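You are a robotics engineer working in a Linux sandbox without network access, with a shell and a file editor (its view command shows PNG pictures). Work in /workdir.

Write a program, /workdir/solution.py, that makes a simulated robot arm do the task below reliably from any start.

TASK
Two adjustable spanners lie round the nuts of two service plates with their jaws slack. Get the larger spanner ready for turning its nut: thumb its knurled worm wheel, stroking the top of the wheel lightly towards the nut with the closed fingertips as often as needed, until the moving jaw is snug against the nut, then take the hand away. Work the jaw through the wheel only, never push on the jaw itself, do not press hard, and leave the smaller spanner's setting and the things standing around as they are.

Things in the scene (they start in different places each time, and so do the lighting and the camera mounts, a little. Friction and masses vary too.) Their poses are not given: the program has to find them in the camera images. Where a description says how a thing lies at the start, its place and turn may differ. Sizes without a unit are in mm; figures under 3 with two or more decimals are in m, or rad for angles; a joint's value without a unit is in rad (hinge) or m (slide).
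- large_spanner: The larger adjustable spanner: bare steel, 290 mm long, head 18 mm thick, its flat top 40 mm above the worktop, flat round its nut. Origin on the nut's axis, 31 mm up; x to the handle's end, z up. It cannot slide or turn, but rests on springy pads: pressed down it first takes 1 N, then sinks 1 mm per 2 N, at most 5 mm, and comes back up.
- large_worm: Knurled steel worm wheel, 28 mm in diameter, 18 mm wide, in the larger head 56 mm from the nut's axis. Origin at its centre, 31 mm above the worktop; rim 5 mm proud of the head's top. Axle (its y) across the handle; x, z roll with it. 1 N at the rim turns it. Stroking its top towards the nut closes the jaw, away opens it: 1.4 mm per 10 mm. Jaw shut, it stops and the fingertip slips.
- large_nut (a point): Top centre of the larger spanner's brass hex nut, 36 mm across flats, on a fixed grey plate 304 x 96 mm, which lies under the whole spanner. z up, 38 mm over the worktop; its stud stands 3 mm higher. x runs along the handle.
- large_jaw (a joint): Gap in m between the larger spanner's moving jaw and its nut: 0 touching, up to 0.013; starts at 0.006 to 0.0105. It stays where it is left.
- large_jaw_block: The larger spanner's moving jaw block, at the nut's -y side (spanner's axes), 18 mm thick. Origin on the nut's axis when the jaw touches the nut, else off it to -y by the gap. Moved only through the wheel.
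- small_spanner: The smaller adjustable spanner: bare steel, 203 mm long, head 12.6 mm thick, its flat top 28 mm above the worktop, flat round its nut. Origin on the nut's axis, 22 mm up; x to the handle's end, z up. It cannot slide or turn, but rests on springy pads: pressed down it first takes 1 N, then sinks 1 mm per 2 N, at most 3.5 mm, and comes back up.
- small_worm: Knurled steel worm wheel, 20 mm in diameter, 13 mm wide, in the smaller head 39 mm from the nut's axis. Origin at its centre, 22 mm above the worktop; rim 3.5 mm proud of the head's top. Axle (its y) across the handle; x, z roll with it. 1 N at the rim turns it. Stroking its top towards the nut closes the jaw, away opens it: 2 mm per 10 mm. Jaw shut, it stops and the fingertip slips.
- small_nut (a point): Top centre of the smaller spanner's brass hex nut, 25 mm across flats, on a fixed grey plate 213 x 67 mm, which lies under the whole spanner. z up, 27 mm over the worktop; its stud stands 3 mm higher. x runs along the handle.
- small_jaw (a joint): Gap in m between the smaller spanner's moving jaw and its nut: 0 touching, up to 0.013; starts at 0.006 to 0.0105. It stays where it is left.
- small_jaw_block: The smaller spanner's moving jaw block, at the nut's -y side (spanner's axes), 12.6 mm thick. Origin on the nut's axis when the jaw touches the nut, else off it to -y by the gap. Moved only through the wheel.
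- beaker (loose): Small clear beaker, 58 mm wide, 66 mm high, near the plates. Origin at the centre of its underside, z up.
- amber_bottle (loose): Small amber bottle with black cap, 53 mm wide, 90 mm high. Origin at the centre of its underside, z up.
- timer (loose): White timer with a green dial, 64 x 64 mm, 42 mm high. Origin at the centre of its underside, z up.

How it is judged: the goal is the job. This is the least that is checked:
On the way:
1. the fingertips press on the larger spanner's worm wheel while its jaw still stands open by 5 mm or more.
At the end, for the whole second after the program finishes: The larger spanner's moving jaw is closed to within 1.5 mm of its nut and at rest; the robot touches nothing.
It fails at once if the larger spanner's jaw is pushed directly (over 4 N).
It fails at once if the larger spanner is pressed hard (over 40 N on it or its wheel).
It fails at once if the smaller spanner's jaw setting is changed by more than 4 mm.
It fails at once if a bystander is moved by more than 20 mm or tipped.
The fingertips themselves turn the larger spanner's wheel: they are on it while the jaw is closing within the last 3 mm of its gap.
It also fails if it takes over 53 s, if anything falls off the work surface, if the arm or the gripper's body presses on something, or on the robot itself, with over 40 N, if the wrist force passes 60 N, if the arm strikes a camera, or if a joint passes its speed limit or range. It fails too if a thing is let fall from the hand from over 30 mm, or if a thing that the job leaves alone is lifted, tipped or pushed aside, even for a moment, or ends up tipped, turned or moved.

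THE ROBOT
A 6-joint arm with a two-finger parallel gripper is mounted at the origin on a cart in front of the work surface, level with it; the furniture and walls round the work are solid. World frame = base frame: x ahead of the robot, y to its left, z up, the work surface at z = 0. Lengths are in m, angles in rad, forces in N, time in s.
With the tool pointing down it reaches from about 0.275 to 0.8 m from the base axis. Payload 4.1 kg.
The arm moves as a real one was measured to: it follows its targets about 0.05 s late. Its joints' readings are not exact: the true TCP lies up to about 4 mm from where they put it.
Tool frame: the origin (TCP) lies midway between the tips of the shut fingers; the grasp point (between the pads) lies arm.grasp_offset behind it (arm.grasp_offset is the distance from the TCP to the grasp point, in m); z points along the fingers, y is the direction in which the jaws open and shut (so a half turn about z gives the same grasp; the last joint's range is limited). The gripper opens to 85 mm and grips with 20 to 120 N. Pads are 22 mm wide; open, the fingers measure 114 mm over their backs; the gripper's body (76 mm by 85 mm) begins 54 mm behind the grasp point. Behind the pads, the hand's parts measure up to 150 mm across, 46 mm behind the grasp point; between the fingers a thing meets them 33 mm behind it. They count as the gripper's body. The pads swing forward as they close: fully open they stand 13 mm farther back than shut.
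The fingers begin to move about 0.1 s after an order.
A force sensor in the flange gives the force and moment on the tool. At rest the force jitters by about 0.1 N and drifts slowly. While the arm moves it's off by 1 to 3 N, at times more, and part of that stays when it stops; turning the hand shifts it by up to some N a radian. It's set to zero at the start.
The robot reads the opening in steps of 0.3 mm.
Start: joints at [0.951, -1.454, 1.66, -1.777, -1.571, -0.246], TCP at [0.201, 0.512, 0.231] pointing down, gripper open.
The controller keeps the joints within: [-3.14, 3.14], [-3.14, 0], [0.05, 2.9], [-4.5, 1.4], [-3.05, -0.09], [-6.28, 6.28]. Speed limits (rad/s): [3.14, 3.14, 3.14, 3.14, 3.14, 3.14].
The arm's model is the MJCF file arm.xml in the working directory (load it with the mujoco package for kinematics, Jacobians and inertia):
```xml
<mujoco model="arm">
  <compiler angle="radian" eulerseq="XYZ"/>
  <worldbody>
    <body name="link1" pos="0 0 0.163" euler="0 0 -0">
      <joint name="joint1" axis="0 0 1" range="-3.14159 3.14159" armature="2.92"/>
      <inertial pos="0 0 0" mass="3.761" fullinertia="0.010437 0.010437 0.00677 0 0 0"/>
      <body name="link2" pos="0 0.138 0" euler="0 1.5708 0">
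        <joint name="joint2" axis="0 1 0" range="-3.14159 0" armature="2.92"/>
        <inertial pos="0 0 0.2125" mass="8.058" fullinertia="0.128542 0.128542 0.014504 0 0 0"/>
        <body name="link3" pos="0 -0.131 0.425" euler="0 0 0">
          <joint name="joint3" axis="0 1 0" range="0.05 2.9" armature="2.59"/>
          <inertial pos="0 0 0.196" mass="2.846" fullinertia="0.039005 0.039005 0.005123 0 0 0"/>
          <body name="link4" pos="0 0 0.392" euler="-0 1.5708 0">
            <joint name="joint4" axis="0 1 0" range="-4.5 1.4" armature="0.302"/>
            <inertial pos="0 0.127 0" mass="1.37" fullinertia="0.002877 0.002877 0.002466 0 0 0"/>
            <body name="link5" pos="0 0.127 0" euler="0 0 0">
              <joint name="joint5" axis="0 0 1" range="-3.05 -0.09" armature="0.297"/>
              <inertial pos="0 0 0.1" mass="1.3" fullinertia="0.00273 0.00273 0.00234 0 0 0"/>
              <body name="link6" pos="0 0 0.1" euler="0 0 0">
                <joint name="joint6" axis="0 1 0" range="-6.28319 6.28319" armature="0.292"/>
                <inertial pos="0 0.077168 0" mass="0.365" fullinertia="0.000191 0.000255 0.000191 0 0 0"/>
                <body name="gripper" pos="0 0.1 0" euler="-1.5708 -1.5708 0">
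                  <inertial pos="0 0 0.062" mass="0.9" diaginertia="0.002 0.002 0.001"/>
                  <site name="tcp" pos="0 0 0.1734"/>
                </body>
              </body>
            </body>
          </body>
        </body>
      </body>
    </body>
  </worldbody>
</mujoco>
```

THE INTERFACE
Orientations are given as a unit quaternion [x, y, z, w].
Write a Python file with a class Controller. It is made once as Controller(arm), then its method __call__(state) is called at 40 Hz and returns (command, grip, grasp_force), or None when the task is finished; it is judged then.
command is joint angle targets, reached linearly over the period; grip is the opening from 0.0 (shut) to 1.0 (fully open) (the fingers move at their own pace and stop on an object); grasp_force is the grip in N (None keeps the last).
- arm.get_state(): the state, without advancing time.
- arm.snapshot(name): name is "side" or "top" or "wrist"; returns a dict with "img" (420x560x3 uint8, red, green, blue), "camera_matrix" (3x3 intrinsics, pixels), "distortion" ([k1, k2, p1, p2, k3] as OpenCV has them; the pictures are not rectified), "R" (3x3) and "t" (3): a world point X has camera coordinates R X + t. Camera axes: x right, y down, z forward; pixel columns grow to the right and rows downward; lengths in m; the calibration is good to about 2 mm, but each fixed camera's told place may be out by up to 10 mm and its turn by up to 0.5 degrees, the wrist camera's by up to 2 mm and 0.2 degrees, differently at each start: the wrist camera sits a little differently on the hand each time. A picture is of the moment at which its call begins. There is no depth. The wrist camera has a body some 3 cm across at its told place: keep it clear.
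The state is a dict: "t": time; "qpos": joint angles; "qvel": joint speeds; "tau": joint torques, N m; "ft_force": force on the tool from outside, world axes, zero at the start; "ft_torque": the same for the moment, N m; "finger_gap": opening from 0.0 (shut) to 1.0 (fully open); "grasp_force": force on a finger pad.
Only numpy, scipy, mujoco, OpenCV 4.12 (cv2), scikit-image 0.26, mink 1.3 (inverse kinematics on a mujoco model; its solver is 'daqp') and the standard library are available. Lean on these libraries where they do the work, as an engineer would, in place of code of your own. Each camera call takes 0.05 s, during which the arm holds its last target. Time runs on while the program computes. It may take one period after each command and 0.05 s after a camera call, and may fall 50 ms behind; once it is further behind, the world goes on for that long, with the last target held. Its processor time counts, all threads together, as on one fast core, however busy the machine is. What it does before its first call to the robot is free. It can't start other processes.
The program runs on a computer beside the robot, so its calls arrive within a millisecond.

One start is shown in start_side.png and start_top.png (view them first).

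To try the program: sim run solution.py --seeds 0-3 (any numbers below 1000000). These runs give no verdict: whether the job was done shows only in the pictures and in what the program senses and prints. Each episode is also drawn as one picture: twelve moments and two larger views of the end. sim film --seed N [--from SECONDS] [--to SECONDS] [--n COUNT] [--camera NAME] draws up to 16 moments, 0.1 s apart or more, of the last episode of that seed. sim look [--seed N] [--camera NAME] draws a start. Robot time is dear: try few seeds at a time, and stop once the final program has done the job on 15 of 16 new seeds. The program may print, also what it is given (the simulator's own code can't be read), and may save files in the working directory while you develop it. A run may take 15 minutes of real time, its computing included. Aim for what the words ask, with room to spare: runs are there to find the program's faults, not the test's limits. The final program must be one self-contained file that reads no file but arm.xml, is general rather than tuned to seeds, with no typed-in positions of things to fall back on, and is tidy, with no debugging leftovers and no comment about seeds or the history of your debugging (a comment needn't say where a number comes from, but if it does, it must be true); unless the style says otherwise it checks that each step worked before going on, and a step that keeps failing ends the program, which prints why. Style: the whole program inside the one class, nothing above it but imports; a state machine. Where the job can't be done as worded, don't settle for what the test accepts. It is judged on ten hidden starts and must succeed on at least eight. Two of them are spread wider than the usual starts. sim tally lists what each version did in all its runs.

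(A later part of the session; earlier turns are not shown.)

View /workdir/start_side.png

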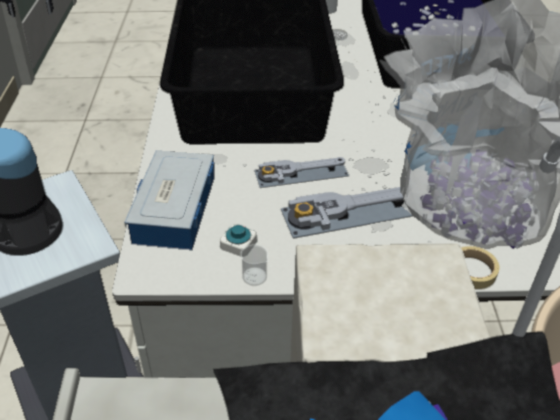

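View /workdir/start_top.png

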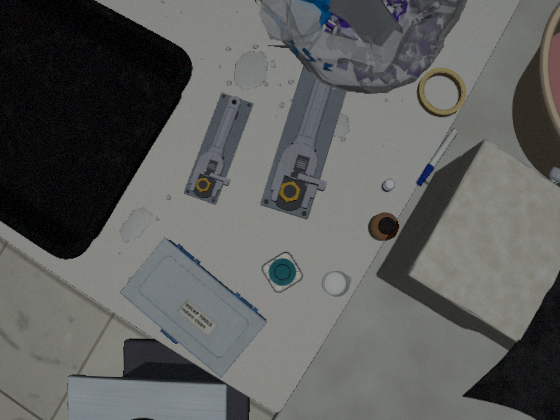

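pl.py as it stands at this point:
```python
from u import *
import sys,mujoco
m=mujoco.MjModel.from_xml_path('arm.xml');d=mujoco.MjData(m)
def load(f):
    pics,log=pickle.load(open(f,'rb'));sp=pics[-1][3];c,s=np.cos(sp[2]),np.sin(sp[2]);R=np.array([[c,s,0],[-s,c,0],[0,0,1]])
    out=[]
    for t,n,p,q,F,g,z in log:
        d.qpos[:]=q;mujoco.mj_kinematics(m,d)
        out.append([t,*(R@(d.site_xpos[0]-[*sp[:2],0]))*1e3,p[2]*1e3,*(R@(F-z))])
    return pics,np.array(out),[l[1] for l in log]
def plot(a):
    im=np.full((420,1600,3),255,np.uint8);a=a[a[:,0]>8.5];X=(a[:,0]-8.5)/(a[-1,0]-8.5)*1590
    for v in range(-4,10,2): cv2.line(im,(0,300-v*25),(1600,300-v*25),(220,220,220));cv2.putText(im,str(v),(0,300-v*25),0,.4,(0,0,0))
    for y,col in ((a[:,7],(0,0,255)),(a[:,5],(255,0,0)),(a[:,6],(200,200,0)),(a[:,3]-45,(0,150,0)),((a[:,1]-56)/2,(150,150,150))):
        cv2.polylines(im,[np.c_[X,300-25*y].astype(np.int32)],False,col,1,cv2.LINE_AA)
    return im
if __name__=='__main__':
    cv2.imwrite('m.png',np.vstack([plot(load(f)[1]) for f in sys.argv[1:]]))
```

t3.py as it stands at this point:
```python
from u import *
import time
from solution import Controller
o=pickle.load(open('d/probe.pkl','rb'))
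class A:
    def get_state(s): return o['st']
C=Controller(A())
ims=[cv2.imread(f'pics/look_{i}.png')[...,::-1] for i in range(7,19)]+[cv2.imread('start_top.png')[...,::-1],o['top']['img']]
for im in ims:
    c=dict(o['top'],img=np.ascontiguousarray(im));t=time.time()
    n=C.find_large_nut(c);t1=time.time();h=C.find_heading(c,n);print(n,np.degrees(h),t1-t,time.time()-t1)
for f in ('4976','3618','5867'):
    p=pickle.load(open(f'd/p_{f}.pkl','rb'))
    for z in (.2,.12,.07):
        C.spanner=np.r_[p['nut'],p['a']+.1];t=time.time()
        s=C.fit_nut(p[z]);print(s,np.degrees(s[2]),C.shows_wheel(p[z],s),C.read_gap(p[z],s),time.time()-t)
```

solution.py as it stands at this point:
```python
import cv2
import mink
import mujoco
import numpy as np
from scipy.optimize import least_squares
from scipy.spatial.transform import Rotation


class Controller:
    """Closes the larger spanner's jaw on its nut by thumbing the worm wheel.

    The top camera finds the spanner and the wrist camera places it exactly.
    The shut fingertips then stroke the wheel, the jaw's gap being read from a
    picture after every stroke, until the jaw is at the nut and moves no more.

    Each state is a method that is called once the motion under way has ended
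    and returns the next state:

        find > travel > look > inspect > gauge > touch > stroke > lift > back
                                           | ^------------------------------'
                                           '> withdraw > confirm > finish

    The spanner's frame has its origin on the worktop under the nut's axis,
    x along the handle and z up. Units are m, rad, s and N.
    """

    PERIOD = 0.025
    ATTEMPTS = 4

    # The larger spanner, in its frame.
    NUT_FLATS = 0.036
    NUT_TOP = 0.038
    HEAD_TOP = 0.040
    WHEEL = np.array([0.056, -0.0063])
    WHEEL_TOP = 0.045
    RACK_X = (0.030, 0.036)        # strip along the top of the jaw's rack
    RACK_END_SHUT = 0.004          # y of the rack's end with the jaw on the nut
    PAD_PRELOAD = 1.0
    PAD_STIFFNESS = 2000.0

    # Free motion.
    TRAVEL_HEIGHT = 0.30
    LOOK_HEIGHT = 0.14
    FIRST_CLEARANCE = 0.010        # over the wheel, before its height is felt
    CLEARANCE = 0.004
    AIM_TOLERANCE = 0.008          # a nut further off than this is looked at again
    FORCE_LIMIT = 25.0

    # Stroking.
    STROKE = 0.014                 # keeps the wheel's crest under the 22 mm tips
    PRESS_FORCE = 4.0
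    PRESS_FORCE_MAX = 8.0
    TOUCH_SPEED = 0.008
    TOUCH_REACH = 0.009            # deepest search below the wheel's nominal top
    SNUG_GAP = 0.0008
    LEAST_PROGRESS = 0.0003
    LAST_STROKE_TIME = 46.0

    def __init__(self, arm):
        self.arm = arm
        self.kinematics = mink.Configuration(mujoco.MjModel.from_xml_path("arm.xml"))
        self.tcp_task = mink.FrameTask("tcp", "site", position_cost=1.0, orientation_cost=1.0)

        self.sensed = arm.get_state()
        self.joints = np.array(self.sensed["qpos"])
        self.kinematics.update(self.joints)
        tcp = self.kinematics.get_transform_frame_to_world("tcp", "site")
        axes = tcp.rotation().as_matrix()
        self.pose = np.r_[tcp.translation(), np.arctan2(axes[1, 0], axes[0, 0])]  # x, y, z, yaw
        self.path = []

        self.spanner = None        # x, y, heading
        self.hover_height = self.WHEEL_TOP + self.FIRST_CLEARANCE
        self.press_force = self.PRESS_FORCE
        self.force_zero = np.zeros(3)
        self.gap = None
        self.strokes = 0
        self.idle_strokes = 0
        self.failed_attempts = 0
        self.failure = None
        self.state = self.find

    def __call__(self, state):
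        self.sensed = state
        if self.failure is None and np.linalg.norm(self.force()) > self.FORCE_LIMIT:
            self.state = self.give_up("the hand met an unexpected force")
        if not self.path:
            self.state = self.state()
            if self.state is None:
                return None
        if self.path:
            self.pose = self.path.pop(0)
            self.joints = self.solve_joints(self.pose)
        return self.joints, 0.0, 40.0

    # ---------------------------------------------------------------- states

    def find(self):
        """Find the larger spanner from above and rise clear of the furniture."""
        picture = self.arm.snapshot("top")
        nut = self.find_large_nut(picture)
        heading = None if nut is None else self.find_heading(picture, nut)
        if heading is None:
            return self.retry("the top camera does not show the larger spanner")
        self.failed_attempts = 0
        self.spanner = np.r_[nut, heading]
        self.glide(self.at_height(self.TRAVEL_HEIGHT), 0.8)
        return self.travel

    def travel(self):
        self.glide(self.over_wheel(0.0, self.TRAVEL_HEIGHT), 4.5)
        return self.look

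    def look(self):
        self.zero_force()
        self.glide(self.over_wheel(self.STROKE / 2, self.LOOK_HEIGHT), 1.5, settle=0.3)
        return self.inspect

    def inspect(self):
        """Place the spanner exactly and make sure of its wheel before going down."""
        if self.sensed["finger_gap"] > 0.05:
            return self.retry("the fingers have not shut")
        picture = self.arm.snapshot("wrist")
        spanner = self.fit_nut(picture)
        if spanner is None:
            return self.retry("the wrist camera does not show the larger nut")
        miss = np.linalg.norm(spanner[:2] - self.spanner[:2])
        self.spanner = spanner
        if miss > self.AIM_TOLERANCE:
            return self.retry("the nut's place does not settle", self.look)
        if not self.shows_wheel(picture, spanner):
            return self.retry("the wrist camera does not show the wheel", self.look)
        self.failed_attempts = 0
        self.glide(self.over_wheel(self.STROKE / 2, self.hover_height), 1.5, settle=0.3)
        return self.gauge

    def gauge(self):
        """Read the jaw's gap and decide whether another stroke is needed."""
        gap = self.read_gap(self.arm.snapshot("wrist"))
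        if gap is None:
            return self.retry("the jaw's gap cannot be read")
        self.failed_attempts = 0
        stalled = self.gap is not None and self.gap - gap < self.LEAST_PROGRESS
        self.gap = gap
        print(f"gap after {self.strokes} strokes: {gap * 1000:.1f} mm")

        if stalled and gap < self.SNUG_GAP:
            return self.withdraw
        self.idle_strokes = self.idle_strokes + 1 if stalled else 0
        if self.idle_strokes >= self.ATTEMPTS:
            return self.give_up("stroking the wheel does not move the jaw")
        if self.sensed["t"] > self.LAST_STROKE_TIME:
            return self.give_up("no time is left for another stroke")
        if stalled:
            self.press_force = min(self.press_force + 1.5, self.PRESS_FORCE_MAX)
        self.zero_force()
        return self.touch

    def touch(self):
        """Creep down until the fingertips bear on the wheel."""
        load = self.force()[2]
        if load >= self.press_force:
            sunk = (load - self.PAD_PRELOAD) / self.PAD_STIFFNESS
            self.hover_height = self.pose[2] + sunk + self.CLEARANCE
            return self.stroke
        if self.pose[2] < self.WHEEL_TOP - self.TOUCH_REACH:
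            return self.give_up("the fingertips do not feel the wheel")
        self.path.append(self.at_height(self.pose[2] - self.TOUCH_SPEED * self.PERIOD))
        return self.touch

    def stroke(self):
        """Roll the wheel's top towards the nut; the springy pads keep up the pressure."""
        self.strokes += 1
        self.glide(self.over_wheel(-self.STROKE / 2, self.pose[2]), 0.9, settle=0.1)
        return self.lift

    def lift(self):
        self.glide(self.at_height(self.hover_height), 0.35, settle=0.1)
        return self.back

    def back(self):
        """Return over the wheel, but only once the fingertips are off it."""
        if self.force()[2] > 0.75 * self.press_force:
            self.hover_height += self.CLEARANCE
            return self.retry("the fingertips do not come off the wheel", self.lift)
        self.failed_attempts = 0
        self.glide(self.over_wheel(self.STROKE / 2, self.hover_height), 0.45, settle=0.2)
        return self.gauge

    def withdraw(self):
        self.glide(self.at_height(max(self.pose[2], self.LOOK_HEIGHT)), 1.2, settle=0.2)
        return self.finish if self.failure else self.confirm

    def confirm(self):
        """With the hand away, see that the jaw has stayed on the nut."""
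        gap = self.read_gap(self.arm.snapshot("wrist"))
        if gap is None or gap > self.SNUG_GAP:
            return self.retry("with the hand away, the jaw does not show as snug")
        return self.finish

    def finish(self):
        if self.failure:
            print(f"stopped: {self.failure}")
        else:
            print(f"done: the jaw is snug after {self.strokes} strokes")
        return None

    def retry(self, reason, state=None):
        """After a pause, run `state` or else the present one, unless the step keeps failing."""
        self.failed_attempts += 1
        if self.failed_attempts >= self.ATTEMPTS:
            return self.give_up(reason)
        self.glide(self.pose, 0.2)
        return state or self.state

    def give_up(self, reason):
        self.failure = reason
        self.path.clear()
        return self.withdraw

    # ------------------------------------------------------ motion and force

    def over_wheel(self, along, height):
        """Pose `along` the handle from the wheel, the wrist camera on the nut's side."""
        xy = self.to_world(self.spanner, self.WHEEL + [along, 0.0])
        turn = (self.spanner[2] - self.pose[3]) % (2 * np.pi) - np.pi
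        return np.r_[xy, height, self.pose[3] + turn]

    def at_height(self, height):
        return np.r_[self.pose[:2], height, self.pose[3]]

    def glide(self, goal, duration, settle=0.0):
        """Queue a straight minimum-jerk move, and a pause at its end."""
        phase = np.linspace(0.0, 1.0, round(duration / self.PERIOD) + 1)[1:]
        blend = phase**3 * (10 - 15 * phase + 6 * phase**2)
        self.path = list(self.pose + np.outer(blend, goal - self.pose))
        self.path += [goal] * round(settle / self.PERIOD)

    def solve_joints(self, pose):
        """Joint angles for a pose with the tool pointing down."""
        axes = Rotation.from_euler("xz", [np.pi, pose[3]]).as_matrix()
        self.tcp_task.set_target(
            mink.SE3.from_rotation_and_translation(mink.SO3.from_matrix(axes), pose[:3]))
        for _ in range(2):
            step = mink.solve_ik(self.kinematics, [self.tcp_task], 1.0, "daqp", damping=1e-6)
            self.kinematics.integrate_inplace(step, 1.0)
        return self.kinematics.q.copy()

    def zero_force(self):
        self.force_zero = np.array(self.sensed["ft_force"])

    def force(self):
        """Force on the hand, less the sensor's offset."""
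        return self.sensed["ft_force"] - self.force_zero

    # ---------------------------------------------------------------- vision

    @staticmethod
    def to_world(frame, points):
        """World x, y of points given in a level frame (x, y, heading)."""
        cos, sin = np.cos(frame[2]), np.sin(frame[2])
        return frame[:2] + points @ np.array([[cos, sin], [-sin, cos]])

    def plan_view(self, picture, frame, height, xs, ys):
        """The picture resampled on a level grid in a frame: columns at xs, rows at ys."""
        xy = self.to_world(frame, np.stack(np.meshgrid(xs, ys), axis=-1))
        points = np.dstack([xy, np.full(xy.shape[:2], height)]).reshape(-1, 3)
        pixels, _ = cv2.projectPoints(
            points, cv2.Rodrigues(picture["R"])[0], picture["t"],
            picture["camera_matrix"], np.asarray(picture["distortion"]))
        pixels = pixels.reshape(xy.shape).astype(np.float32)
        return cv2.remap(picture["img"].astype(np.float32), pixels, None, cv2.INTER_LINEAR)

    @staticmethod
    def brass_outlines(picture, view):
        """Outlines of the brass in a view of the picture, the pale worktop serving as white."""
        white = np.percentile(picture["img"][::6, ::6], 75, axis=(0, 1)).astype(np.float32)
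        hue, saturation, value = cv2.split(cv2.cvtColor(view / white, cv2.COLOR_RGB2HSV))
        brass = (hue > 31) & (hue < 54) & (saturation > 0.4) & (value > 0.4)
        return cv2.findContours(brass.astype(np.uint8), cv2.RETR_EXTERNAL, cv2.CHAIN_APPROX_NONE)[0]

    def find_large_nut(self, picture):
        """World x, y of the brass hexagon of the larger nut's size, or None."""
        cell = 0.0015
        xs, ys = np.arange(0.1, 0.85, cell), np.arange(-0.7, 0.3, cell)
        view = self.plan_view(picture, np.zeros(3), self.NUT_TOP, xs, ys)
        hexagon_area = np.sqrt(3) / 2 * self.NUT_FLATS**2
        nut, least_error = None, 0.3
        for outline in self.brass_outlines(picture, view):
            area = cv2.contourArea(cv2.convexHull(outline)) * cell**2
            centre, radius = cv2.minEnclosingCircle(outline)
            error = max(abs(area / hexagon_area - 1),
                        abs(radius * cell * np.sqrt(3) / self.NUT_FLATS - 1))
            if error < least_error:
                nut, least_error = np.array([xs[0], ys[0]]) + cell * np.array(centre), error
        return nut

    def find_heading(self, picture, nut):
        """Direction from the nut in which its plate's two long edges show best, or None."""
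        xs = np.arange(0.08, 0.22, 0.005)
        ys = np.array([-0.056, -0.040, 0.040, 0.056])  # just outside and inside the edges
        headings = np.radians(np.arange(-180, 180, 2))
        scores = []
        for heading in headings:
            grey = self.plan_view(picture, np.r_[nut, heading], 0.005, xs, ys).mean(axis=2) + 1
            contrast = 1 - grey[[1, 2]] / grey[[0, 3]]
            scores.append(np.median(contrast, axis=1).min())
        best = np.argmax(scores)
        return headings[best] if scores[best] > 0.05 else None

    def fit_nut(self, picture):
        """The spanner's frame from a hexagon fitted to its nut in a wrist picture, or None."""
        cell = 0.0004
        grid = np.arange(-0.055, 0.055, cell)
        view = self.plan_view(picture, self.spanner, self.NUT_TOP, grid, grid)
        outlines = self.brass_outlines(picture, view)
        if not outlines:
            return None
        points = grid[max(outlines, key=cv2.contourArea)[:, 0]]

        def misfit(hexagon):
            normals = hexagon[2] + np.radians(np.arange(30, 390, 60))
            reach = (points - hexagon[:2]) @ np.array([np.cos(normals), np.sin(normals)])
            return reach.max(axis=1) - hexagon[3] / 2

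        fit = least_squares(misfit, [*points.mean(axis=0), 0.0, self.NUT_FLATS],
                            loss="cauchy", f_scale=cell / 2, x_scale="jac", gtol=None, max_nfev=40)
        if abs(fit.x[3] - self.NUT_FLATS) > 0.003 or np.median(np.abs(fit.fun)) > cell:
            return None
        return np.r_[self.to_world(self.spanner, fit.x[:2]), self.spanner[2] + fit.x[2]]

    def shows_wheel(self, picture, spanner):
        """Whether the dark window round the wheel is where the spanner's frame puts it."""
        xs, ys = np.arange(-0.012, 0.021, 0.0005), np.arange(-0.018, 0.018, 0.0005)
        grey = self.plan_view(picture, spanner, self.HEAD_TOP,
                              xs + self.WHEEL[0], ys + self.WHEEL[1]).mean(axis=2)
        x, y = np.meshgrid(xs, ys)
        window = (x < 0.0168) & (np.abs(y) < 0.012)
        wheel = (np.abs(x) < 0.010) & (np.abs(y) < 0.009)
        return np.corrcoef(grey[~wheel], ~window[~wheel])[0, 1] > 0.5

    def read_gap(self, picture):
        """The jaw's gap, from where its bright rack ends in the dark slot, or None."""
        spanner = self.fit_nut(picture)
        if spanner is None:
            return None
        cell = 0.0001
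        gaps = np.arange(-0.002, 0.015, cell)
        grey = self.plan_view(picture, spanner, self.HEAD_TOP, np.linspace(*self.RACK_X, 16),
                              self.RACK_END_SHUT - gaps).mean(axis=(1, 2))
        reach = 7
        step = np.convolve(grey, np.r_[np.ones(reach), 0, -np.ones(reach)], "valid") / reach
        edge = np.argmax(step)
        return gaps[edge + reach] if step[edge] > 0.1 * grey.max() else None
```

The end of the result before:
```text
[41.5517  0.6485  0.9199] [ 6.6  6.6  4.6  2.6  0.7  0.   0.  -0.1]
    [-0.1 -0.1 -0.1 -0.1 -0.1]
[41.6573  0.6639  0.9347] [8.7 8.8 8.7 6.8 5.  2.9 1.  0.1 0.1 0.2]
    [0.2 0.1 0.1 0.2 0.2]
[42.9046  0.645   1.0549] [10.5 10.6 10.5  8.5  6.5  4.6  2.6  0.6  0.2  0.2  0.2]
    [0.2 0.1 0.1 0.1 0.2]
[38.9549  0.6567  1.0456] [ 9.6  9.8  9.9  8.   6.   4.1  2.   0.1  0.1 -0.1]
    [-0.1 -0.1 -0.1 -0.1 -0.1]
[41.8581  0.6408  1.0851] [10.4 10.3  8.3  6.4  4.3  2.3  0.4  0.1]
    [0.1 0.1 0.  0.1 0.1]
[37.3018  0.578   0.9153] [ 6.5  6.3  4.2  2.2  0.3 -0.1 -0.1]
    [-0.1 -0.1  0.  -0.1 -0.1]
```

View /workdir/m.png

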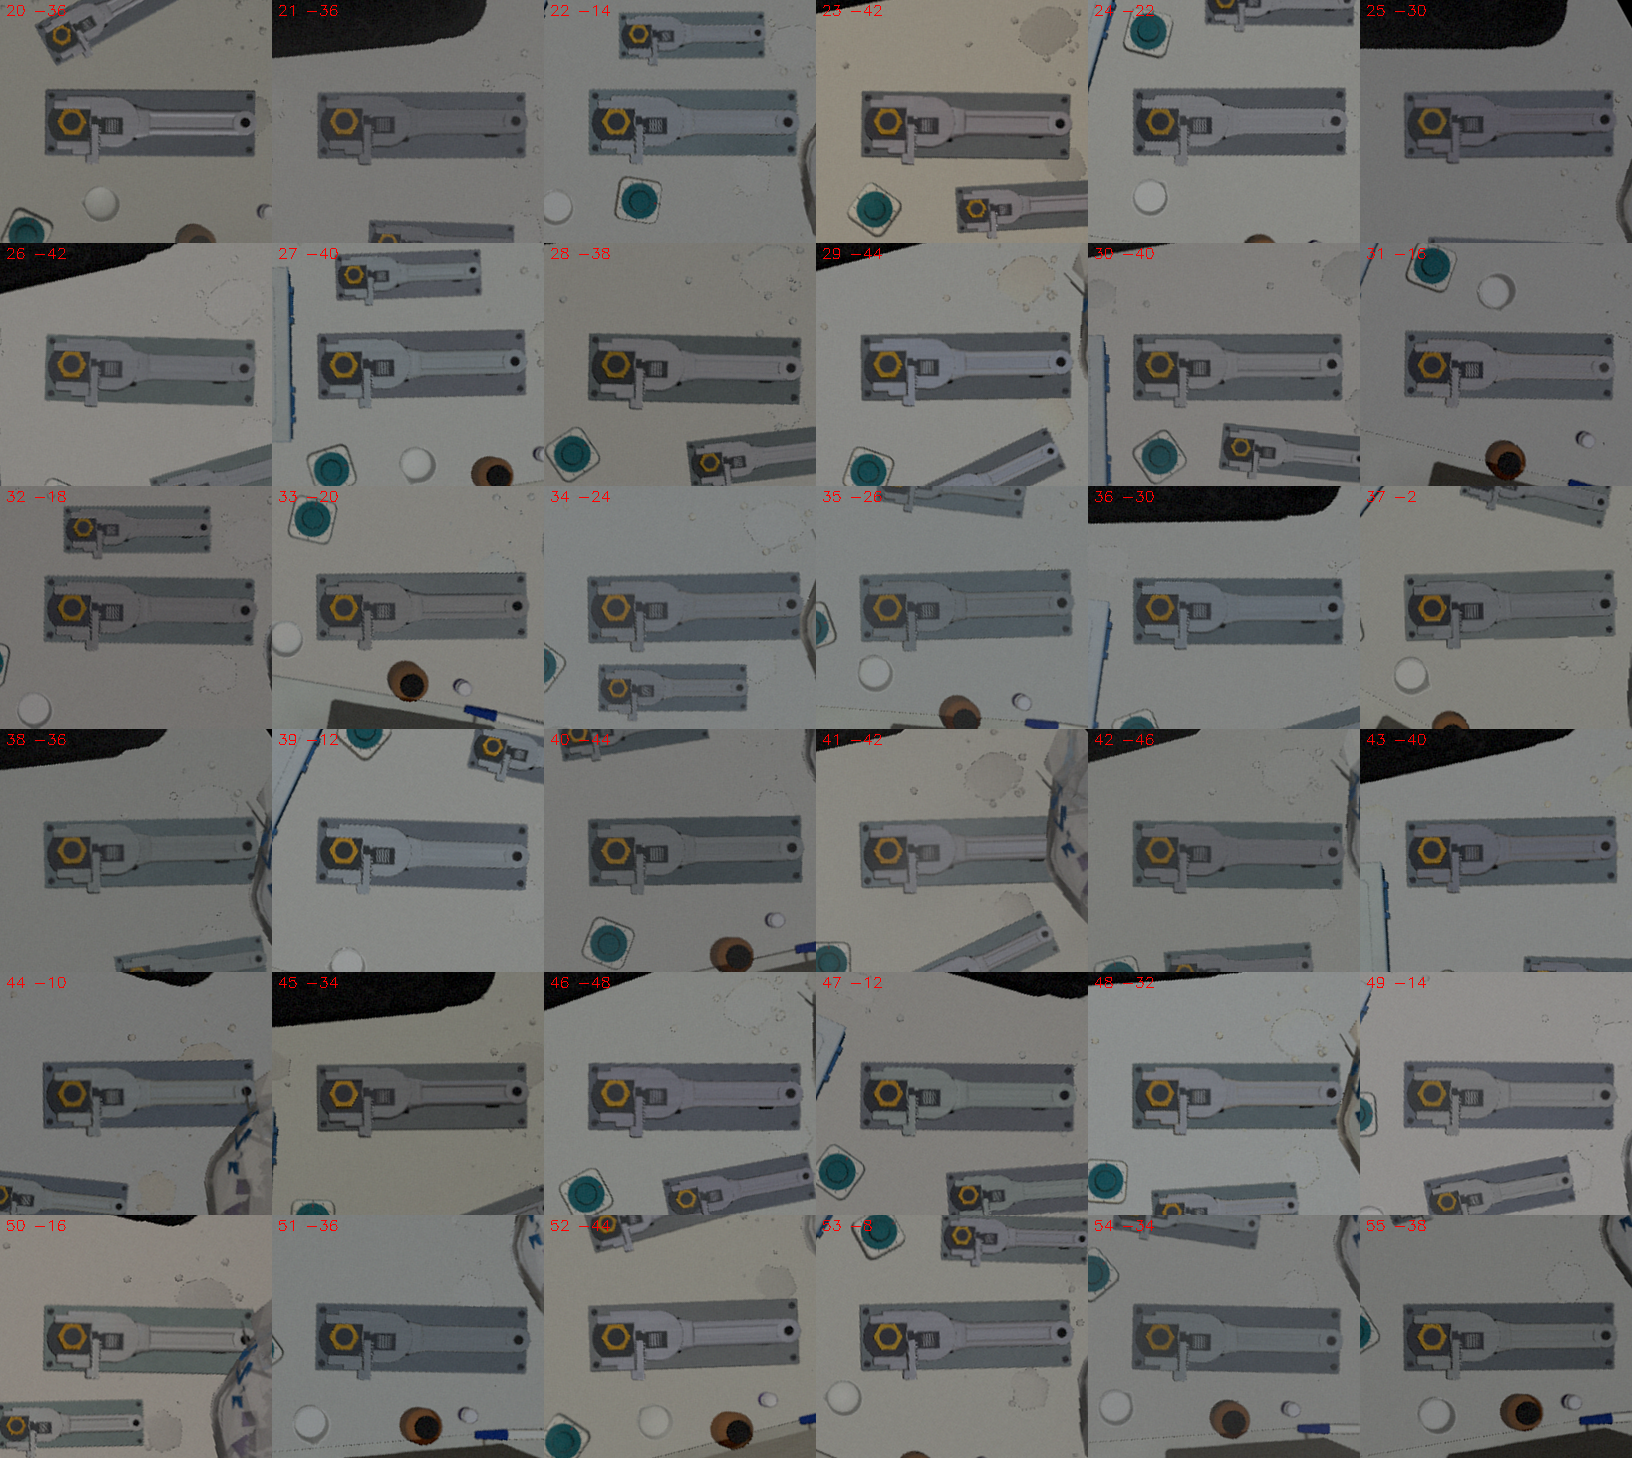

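```bash
cd /workdir; sed -i 's/(hue > 31) & (hue < 54) & (saturation > 0.4)/(hue > 30) \& (hue < 55) \& (saturation > 0.33)/' solution.py
cat > t5.py <<'E'
from pl import *
import glob,re
from solution import Controller
o=pickle.load(open('d/probe.pkl','rb'))
class A:
    def get_state(s): return o['st']
C=Controller(A())
fs=sorted(glob.glob('pics/look_*.png'),key=lambda f:int(re.findall(r'\d+',f)[0]))[6:];H=[];bad=0
for fn in fs:
    c=dict(o['top'],img=np.ascontiguousarray(cv2.imread(fn)[...,::-1]));n=C.find_large_nut(c)
    g=np.arange(-.02,.02,.001);v=C.plan_view(c,np.r_[n,0],.038,g,g);R=np.hypot(*np.meshgrid(g,g))
    H.append(np.median(cv2.cvtColor(v/np.percentile(c['img'],75,axis=(0,1)).astype('f'),cv2.COLOR_RGB2HSV)[(R>.014)&(R<.017)],0))
    for k,b in ((.5,0),(.85,20)):
        c2=dict(c,img=np.clip(c['img']*k+b+np.random.randn(420,560,3)*2,0,255).astype('u1'));n2=C.find_large_nut(c2)
        if n2 is None or np.linalg.norm(n2-n)>.004 or abs(C.find_heading(c2,n2)-C.find_heading(c,n))>.1: print('bad',fn,k)
print(len(fs),np.min(H,0),np.max(H,0))
for f in glob.glob('d/r_*')+glob.glob('old/r_*'):
    pics,a,n=load(f);C.spanner=pics[-1][3];print(np.array([C.read_gap(x[2]) for x in pics[1:]])*1e3)
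E
python t5.py; cat solution.py | sed -n 1,215p
```

```text
48 [36.7235  0.561   0.8343] [43.244   0.7681  1.0351]
[ 6.7  6.7  4.6  2.6  0.6  0.   0.  -0.2]
[8.7 8.8 8.7 6.9 5.  2.9 1.  0.  0.  0.1]
[10.5 10.5 10.5  8.5  6.5  4.5  2.6  0.6  0.2  0.2  0.1]
[ 9.8  9.9  9.9  7.9  5.8  3.9  1.8  0.   0.  -0.2]
[10.5 10.3  8.2  6.2  4.2  2.3  0.1  0.1]
[ 6.5  6.2  4.3  2.2  0.4  0.  -0.1]
import cv2
import mink
import mujoco
import numpy as np
from scipy.optimize import least_squares
from scipy.spatial.transform import Rotation


class Controller:
    """Closes the larger spanner's jaw on its nut by thumbing the worm wheel.

    The top camera finds the spanner and the wrist camera places it exactly.
    The shut fingertips then stroke the wheel, the jaw's gap being read from a
    picture after every stroke, until the jaw is at the nut and moves no more.

    Each state is a method that is called once the motion under way has ended
    and returns the next state:

        find > travel > look > inspect > gauge > touch > stroke > lift > back
                                           | ^------------------------------'
                                           '> withdraw > confirm > finish

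    The spanner's frame has its origin on the worktop under the nut's axis,
    x along the handle and z up. Units are m, rad, s and N.
    """

    PERIOD = 0.025
    ATTEMPTS = 4

    # The larger spanner, in its frame.
    NUT_FLATS = 0.036
    NUT_TOP = 0.038
    HEAD_TOP = 0.040
    WHEEL = np.array([0.056, -0.0063])
    WHEEL_TOP = 0.045
    RACK_X = (0.030, 0.036)        # strip along the top of the jaw's rack
    RACK_END_SHUT = 0.004          # y of the rack's end with the jaw on the nut
    PAD_PRELOAD = 1.0
    PAD_STIFFNESS = 2000.0

    # Free motion.
    TRAVEL_HEIGHT = 0.30
    LOOK_HEIGHT = 0.14
    FIRST_CLEARANCE = 0.010        # over the wheel, before its height is felt
    CLEARANCE = 0.004
    AIM_TOLERANCE = 0.008          # a nut further off than this is looked at again
    FORCE_LIMIT = 25.0

    # Stroking.
    STROKE = 0.014                 # keeps the wheel's crest under the 22 mm tips
    PRESS_FORCE = 4.0
    PRESS_FORCE_MAX = 8.0
    TOUCH_SPEED = 0.008
    TOUCH_REACH = 0.009            # deepest search below the wheel's nominal top
    SNUG_GAP = 0.0008
    LEAST_PROGRESS = 0.0003
    LAST_STROKE_TIME = 46.0

    def __init__(self, arm):
        self.arm = arm
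        self.kinematics = mink.Configuration(mujoco.MjModel.from_xml_path("arm.xml"))
        self.tcp_task = mink.FrameTask("tcp", "site", position_cost=1.0, orientation_cost=1.0)

        self.sensed = arm.get_state()
        self.joints = np.array(self.sensed["qpos"])
        self.kinematics.update(self.joints)
        tcp = self.kinematics.get_transform_frame_to_world("tcp", "site")
        axes = tcp.rotation().as_matrix()
        self.pose = np.r_[tcp.translation(), np.arctan2(axes[1, 0], axes[0, 0])]  # x, y, z, yaw
        self.path = []

        self.spanner = None        # x, y, heading
        self.hover_height = self.WHEEL_TOP + self.FIRST_CLEARANCE
        self.press_force = self.PRESS_FORCE
        self.force_zero = np.zeros(3)
        self.gap = None
        self.strokes = 0
        self.idle_strokes = 0
        self.failed_attempts = 0
        self.failure = None
        self.state = self.find

    def __call__(self, state):
        self.sensed = state
        if self.failure is None and np.linalg.norm(self.force()) > self.FORCE_LIMIT:
            self.state = self.give_up("the hand met an unexpected force")
        if not self.path:
            self.state = self.state()
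            if self.state is None:
                return None
        if self.path:
            self.pose = self.path.pop(0)
            self.joints = self.solve_joints(self.pose)
        return self.joints, 0.0, 40.0

    # ---------------------------------------------------------------- states

    def find(self):
        """Find the larger spanner from above and rise clear of the furniture."""
        picture = self.arm.snapshot("top")
        nut = self.find_large_nut(picture)
        heading = None if nut is None else self.find_heading(picture, nut)
        if heading is None:
            return self.retry("the top camera does not show the larger spanner")
        self.failed_attempts = 0
        self.spanner = np.r_[nut, heading]
        self.glide(self.at_height(self.TRAVEL_HEIGHT), 0.8)
        return self.travel

    def travel(self):
        self.glide(self.over_wheel(0.0, self.TRAVEL_HEIGHT), 4.5)
        return self.look

    def look(self):
        self.zero_force()
        self.glide(self.over_wheel(self.STROKE / 2, self.LOOK_HEIGHT), 1.5, settle=0.3)
        return self.inspect

    def inspect(self):
        """Place the spanner exactly and make sure of its wheel before going down."""
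        if self.sensed["finger_gap"] > 0.05:
            return self.retry("the fingers have not shut")
        picture = self.arm.snapshot("wrist")
        spanner = self.fit_nut(picture)
        if spanner is None:
            return self.retry("the wrist camera does not show the larger nut")
        miss = np.linalg.norm(spanner[:2] - self.spanner[:2])
        self.spanner = spanner
        if miss > self.AIM_TOLERANCE:
            return self.retry("the nut's place does not settle", self.look)
        if not self.shows_wheel(picture, spanner):
            return self.retry("the wrist camera does not show the wheel", self.look)
        self.failed_attempts = 0
        self.glide(self.over_wheel(self.STROKE / 2, self.hover_height), 1.5, settle=0.3)
        return self.gauge

    def gauge(self):
        """Read the jaw's gap and decide whether another stroke is needed."""
        gap = self.read_gap(self.arm.snapshot("wrist"))
        if gap is None:
            return self.retry("the jaw's gap cannot be read")
        self.failed_attempts = 0
        stalled = self.gap is not None and self.gap - gap < self.LEAST_PROGRESS
        self.gap = gap
        print(f"gap after {self.strokes} strokes: {gap * 1000:.1f} mm")

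        if stalled and gap < self.SNUG_GAP:
            return self.withdraw
        self.idle_strokes = self.idle_strokes + 1 if stalled else 0
        if self.idle_strokes >= self.ATTEMPTS:
            return self.give_up("stroking the wheel does not move the jaw")
        if self.sensed["t"] > self.LAST_STROKE_TIME:
            return self.give_up("no time is left for another stroke")
        if stalled:
            self.press_force = min(self.press_force + 1.5, self.PRESS_FORCE_MAX)
        self.zero_force()
        return self.touch

    def touch(self):
        """Creep down until the fingertips bear on the wheel."""
        load = self.force()[2]
        if load >= self.press_force:
            sunk = (load - self.PAD_PRELOAD) / self.PAD_STIFFNESS
            self.hover_height = self.pose[2] + sunk + self.CLEARANCE
            return self.stroke
        if self.pose[2] < self.WHEEL_TOP - self.TOUCH_REACH:
            return self.give_up("the fingertips do not feel the wheel")
        self.path.append(self.at_height(self.pose[2] - self.TOUCH_SPEED * self.PERIOD))
        return self.touch

    def stroke(self):
        """Roll the wheel's top towards the nut; the springy pads keep up the pressure."""
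        self.strokes += 1
        self.glide(self.over_wheel(-self.STROKE / 2, self.pose[2]), 0.9, settle=0.1)
        return self.lift

    def lift(self):
        self.glide(self.at_height(self.hover_height), 0.35, settle=0.1)
        return self.back

    def back(self):
        """Return over the wheel, but only once the fingertips are off it."""
        if self.force()[2] > 0.75 * self.press_force:
            self.hover_height += self.CLEARANCE
            return self.retry("the fingertips do not come off the wheel", self.lift)
        self.failed_attempts = 0
        self.glide(self.over_wheel(self.STROKE / 2, self.hover_height), 0.45, settle=0.2)
        return self.gauge

    def withdraw(self):
        self.glide(self.at_height(max(self.pose[2], self.LOOK_HEIGHT)), 1.2, settle=0.2)
        return self.finish if self.failure else self.confirm

    def confirm(self):
        """With the hand away, see that the jaw has stayed on the nut."""
        gap = self.read_gap(self.arm.snapshot("wrist"))
        if gap is None or gap > self.SNUG_GAP:
            return self.retry("with the hand away, the jaw does not show as snug")
        return self.finish

    def finish(self):
        if self.failure:
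            print(f"stopped: {self.failure}")
        else:
            print(f"done: the jaw is snug after {self.strokes} strokes")
        return None

    def retry(self, reason, state=None):
        """After a pause, run `state` or else the present one, unless the step keeps failing."""
        self.failed_attempts += 1
        if self.failed_attempts >= self.ATTEMPTS:
            return self.give_up(reason)
        self.glide(self.pose, 0.2)
        return state or self.state
```

```bash
cd /workdir; sim run solution.py --seeds 1000-1007 > b1.txt; cat > sm.py <<'E'
import re,sys,cv2,numpy as np
t=open(sys.argv[1]).read()
print(re.sub(r'\n\s+gap after \d+ strokes: (\S+) mm',r' \1',re.sub(r'peaks \(.*?\): ','',t)))
ims=[cv2.imread(f)[675:] for f in re.findall(r'picture: (\S+)',t)]
ims=[np.hstack([i[:,:600],cv2.resize(i[:,600:],None,fx=.5,fy=1)[:0].reshape(i.shape[0],0,3)]) if 0 else cv2.resize(i,None,fx=.8,fy=.8,interpolation=cv2.INTER_AREA) for i in ims]
while len(ims)%2: ims.append(ims[0]*0)
cv2.imwrite('m.png',np.vstack([np.hstack(ims[i:i+2]) for i in range(0,len(ims),2)]))
E
python sm.py b1.txt
```

View /workdir/m.png

```text
seed 1000: ran (32.17 s, 0.24 s of it while the program computed)
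  {'wrist_N': 4.96, 'joint_speed': 0.53}
  printed: 9.9 7.7 5.8 3.8 1.9 -0.3 -0.2
    done: the jaw is snug after 6 strokes
seed 1001: ran (29.27 s, 0.17 s of it while the program computed)
  {'wrist_N': 6.12, 'joint_speed': 0.44}
  printed: 7.0 4.9 3.0 1.0 0.0 0.0
    done: the jaw is snug after 5 strokes
seed 1002: ran (29.18 s, 0.13 s of it while the program computed)
  {'wrist_N': 5.29, 'joint_speed': 0.49}
  printed: 7.8 5.9 3.8 2.0 0.0 0.1
    done: the jaw is snug after 5 strokes
seed 1003: ran (32.08 s, 0.08 s of it while the program computed)
  {'wrist_N': 5.6, 'joint_speed': 0.47}
  printed: 9.1 7.3 5.2 3.2 1.2 0.0 0.0
    done: the jaw is snug after 6 strokes
seed 1004: ran (32.03 s, 0.08 s of it while the program computed)
  {'wrist_N': 5.22, 'joint_speed': 0.49}
  printed: 9.9 7.9 6.0 4.0 1.9 0.1 0.1
    done: the jaw is snug after 6 strokes
seed 1005: ran (29.13 s, 0.08 s of it while the program computed)
  {'wrist_N': 5.39, 'joint_speed': 0.49}
  printed: 7.6 5.6 3.6 1.6 0.0 0.0
    done: the jaw is snug after 5 strokes
seed 1006: ran (30.08 s, 0.16 s of it while the program computed)
  {'wrist_N': 5.38, 'joint_speed': 0.54}
  printed: 8.2 6.3 4.4 2.3 0.5 0.0 0.0
    done: the jaw is snug after 6 strokes
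seed 1007: ran (24.32 s, 0.23 s of it while the program computed)
  {'wrist_N': 5.66, 'joint_speed': 0.54}
  printed: 6.4 4.4 2.4 0.4 0.1
    done: the jaw is snug after 4 strokes
seed 1000 drawn, picture: /workdir/pics/film_18_1000.png
seed 1001 drawn, picture: /workdir/pics/film_18_1001.png
seed 1002 drawn, picture: /workdir/pics/film_18_1002.png
seed 1003 drawn, picture: /workdir/pics/film_18_1003.png
seed 1004 drawn, picture: /workdir/pics/film_18_1004.png
seed 1005 drawn, picture: /workdir/pics/film_18_1005.png
seed 1006 drawn, picture: /workdir/pics/film_18_1006.png
seed 1007 drawn, picture: /workdir/pics/film_18_1007.png
8 run
```

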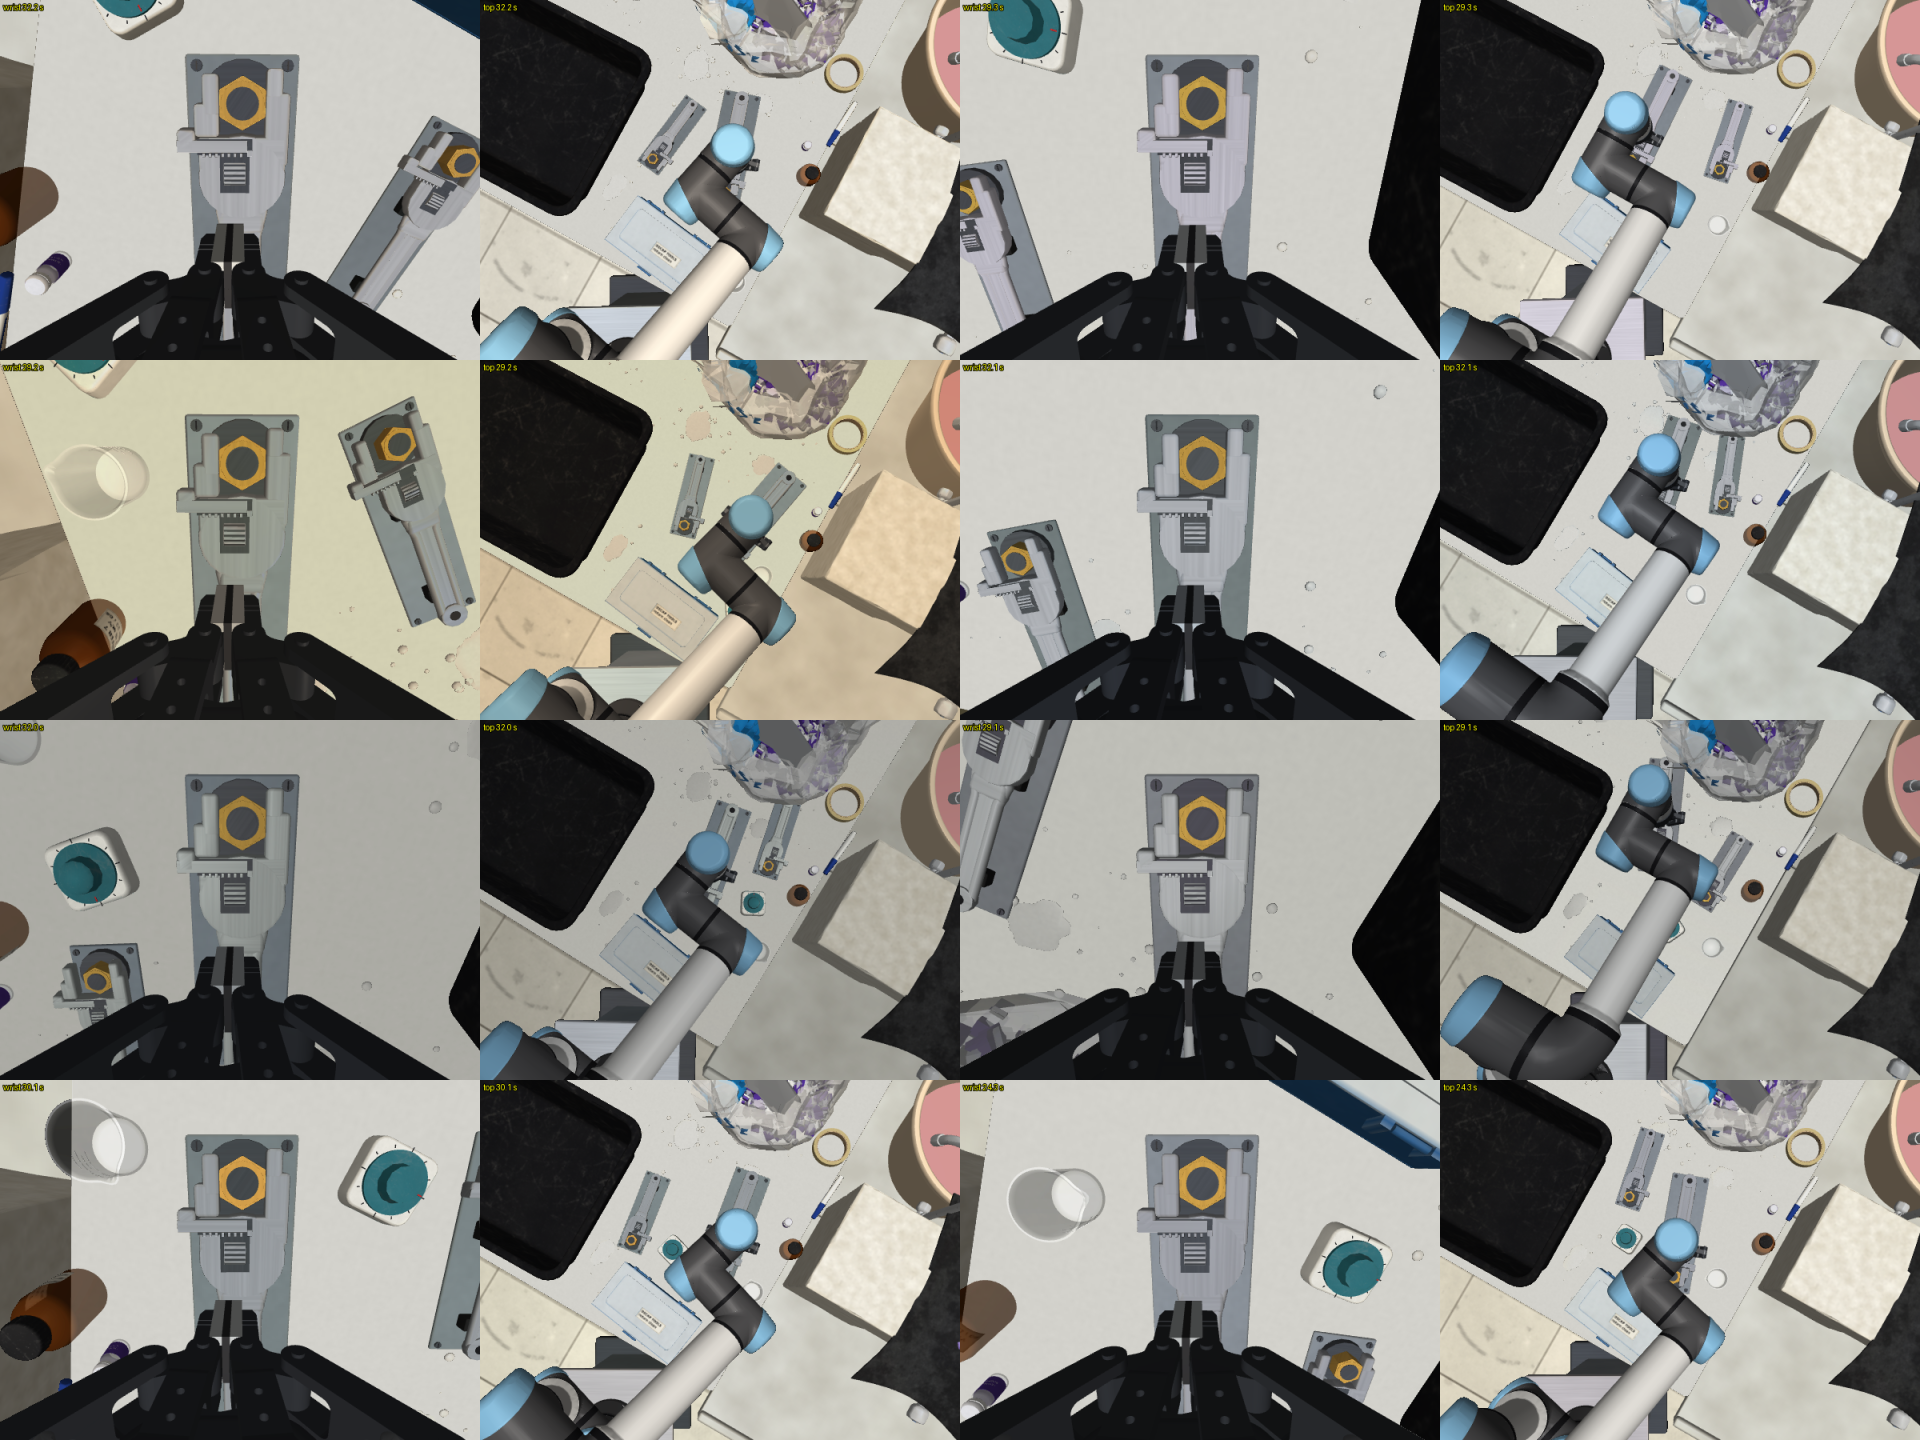

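```bash
cd /workdir; sim run solution.py --seeds 1008-1015 > b2.txt; python sm.py b2.txt | grep -v drawn; sim tally
```

View /workdir/m.png

```text
seed 1008: ran (29.34 s, 0.24 s of it while the program computed)
  {'wrist_N': 5.85, 'joint_speed': 0.51}
  printed: 7.8 5.9 3.8 1.8 0.0 0.0
    done: the jaw is snug after 5 strokes
seed 1009: ran (27.27 s, 0.24 s of it while the program computed)
  {'wrist_N': 5.7, 'joint_speed': 0.38}
  printed: 6.6 4.8 2.7 0.8 -0.1 -0.1
    done: the jaw is snug after 5 strokes
seed 1010: ran (30.04 s, 0.17 s of it while the program computed)
  {'wrist_N': 5.01, 'joint_speed': 0.46}
  printed: 8.7 6.9 5.0 2.8 1.1 -0.1 -0.1
    done: the jaw is snug after 6 strokes
seed 1011: ran (32.13 s, 0.18 s of it while the program computed)
  {'wrist_N': 5.59, 'joint_speed': 0.46}
  printed: 8.4 6.4 4.5 2.4 0.5 0.1 0.1
    done: the jaw is snug after 6 strokes
seed 1012: ran (32.09 s, 0.12 s of it while the program computed)
  {'wrist_N': 5.45, 'joint_speed': 0.39}
  printed: 9.4 7.4 5.3 3.4 1.3 0.0 0.1
    done: the jaw is snug after 6 strokes
seed 1013: ran (29.98 s, 0.08 s of it while the program computed)
  {'wrist_N': 6.04, 'joint_speed': 0.4}
  printed: 8.7 6.6 4.8 2.6 0.7 0.0 0.0
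    done: the jaw is snug after 6 strokes
seed 1014: ran (30.02 s, 0.09 s of it while the program computed)
  {'wrist_N': 6.81, 'joint_speed': 0.53}
  printed: 8.5 6.7 4.8 2.8 0.5 0.1 0.0
    done: the jaw is snug after 6 strokes
seed 1015: ran (29.29 s, 0.22 s of it while the program computed)
  {'wrist_N': 5.92, 'joint_speed': 0.56}
  printed: 7.6 5.6 3.7 1.6 0.1 0.1
    done: the jaw is snug after 5 strokes
8 run

version 1, probe.py: 1 runs, on seeds 0; peak wrist force 0 N, highest fall 0 mm, largest shift of a thing to be left alone 0 mm
version 2, probe.py: 3 runs, on seeds 0-2; peak wrist force 1 N, highest fall 0 mm, largest shift of a thing to be left alone 0 mm
version 3, dev.py: 2 runs, on seeds 0-1; peak wrist force 6 N, highest fall 0 mm, largest shift of a thing to be left alone 0 mm
version 4, dev.py: 4 runs, on seeds 6,10-12; peak wrist force 6 N, highest fall 0 mm, largest shift of a thing to be left alone 0 mm
version 5, solution.py as it stands: 16 runs, on seeds 1000-1015; peak wrist force 7 N, highest fall 0 mm, largest shift of a thing to be left alone 0 mm
```

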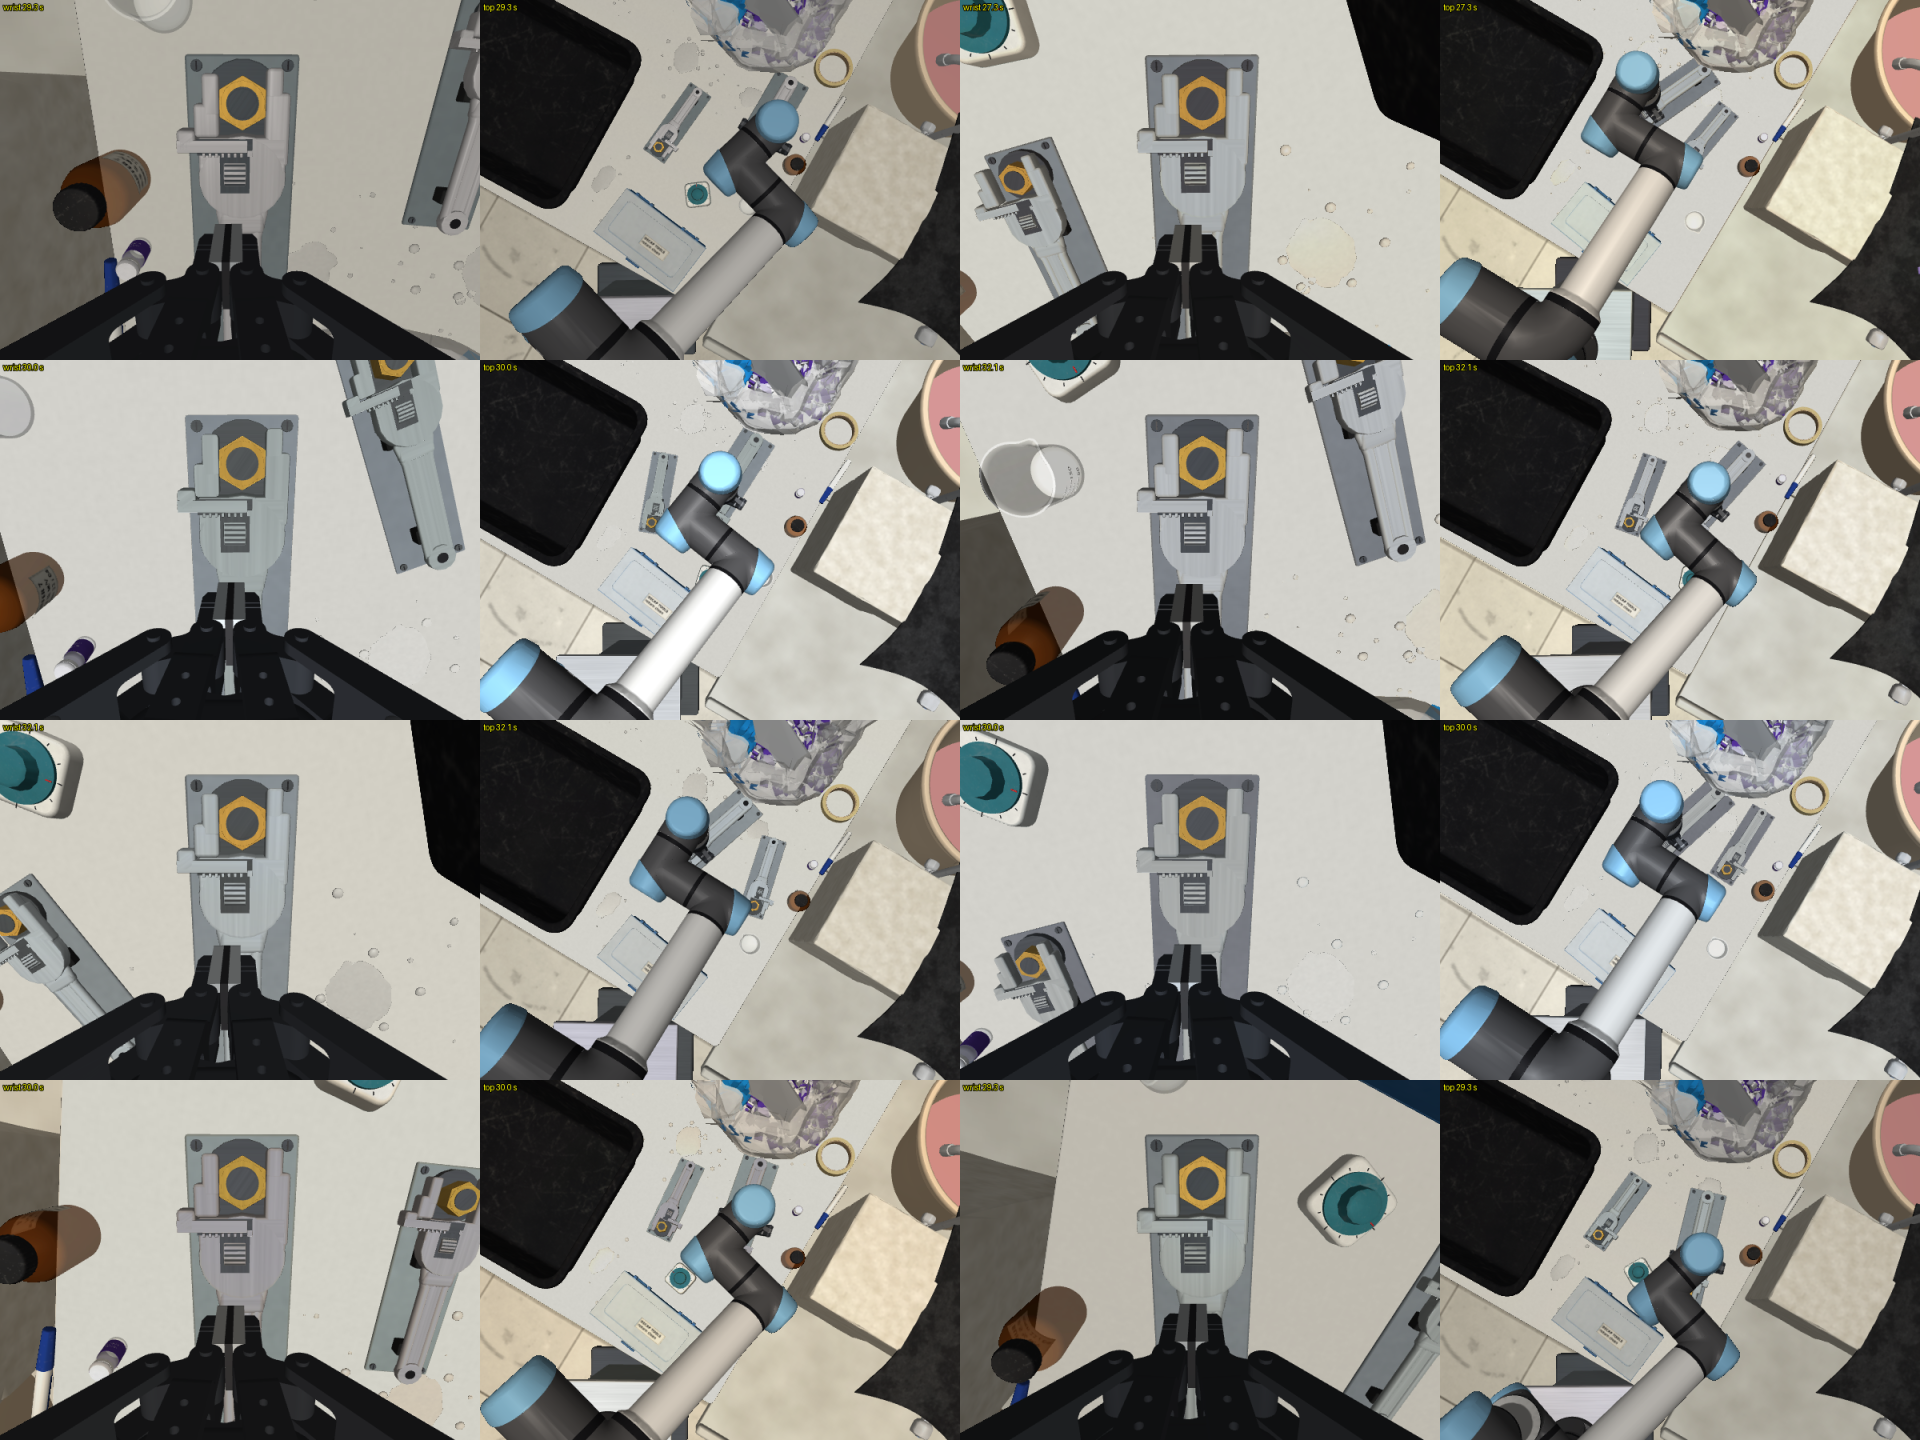

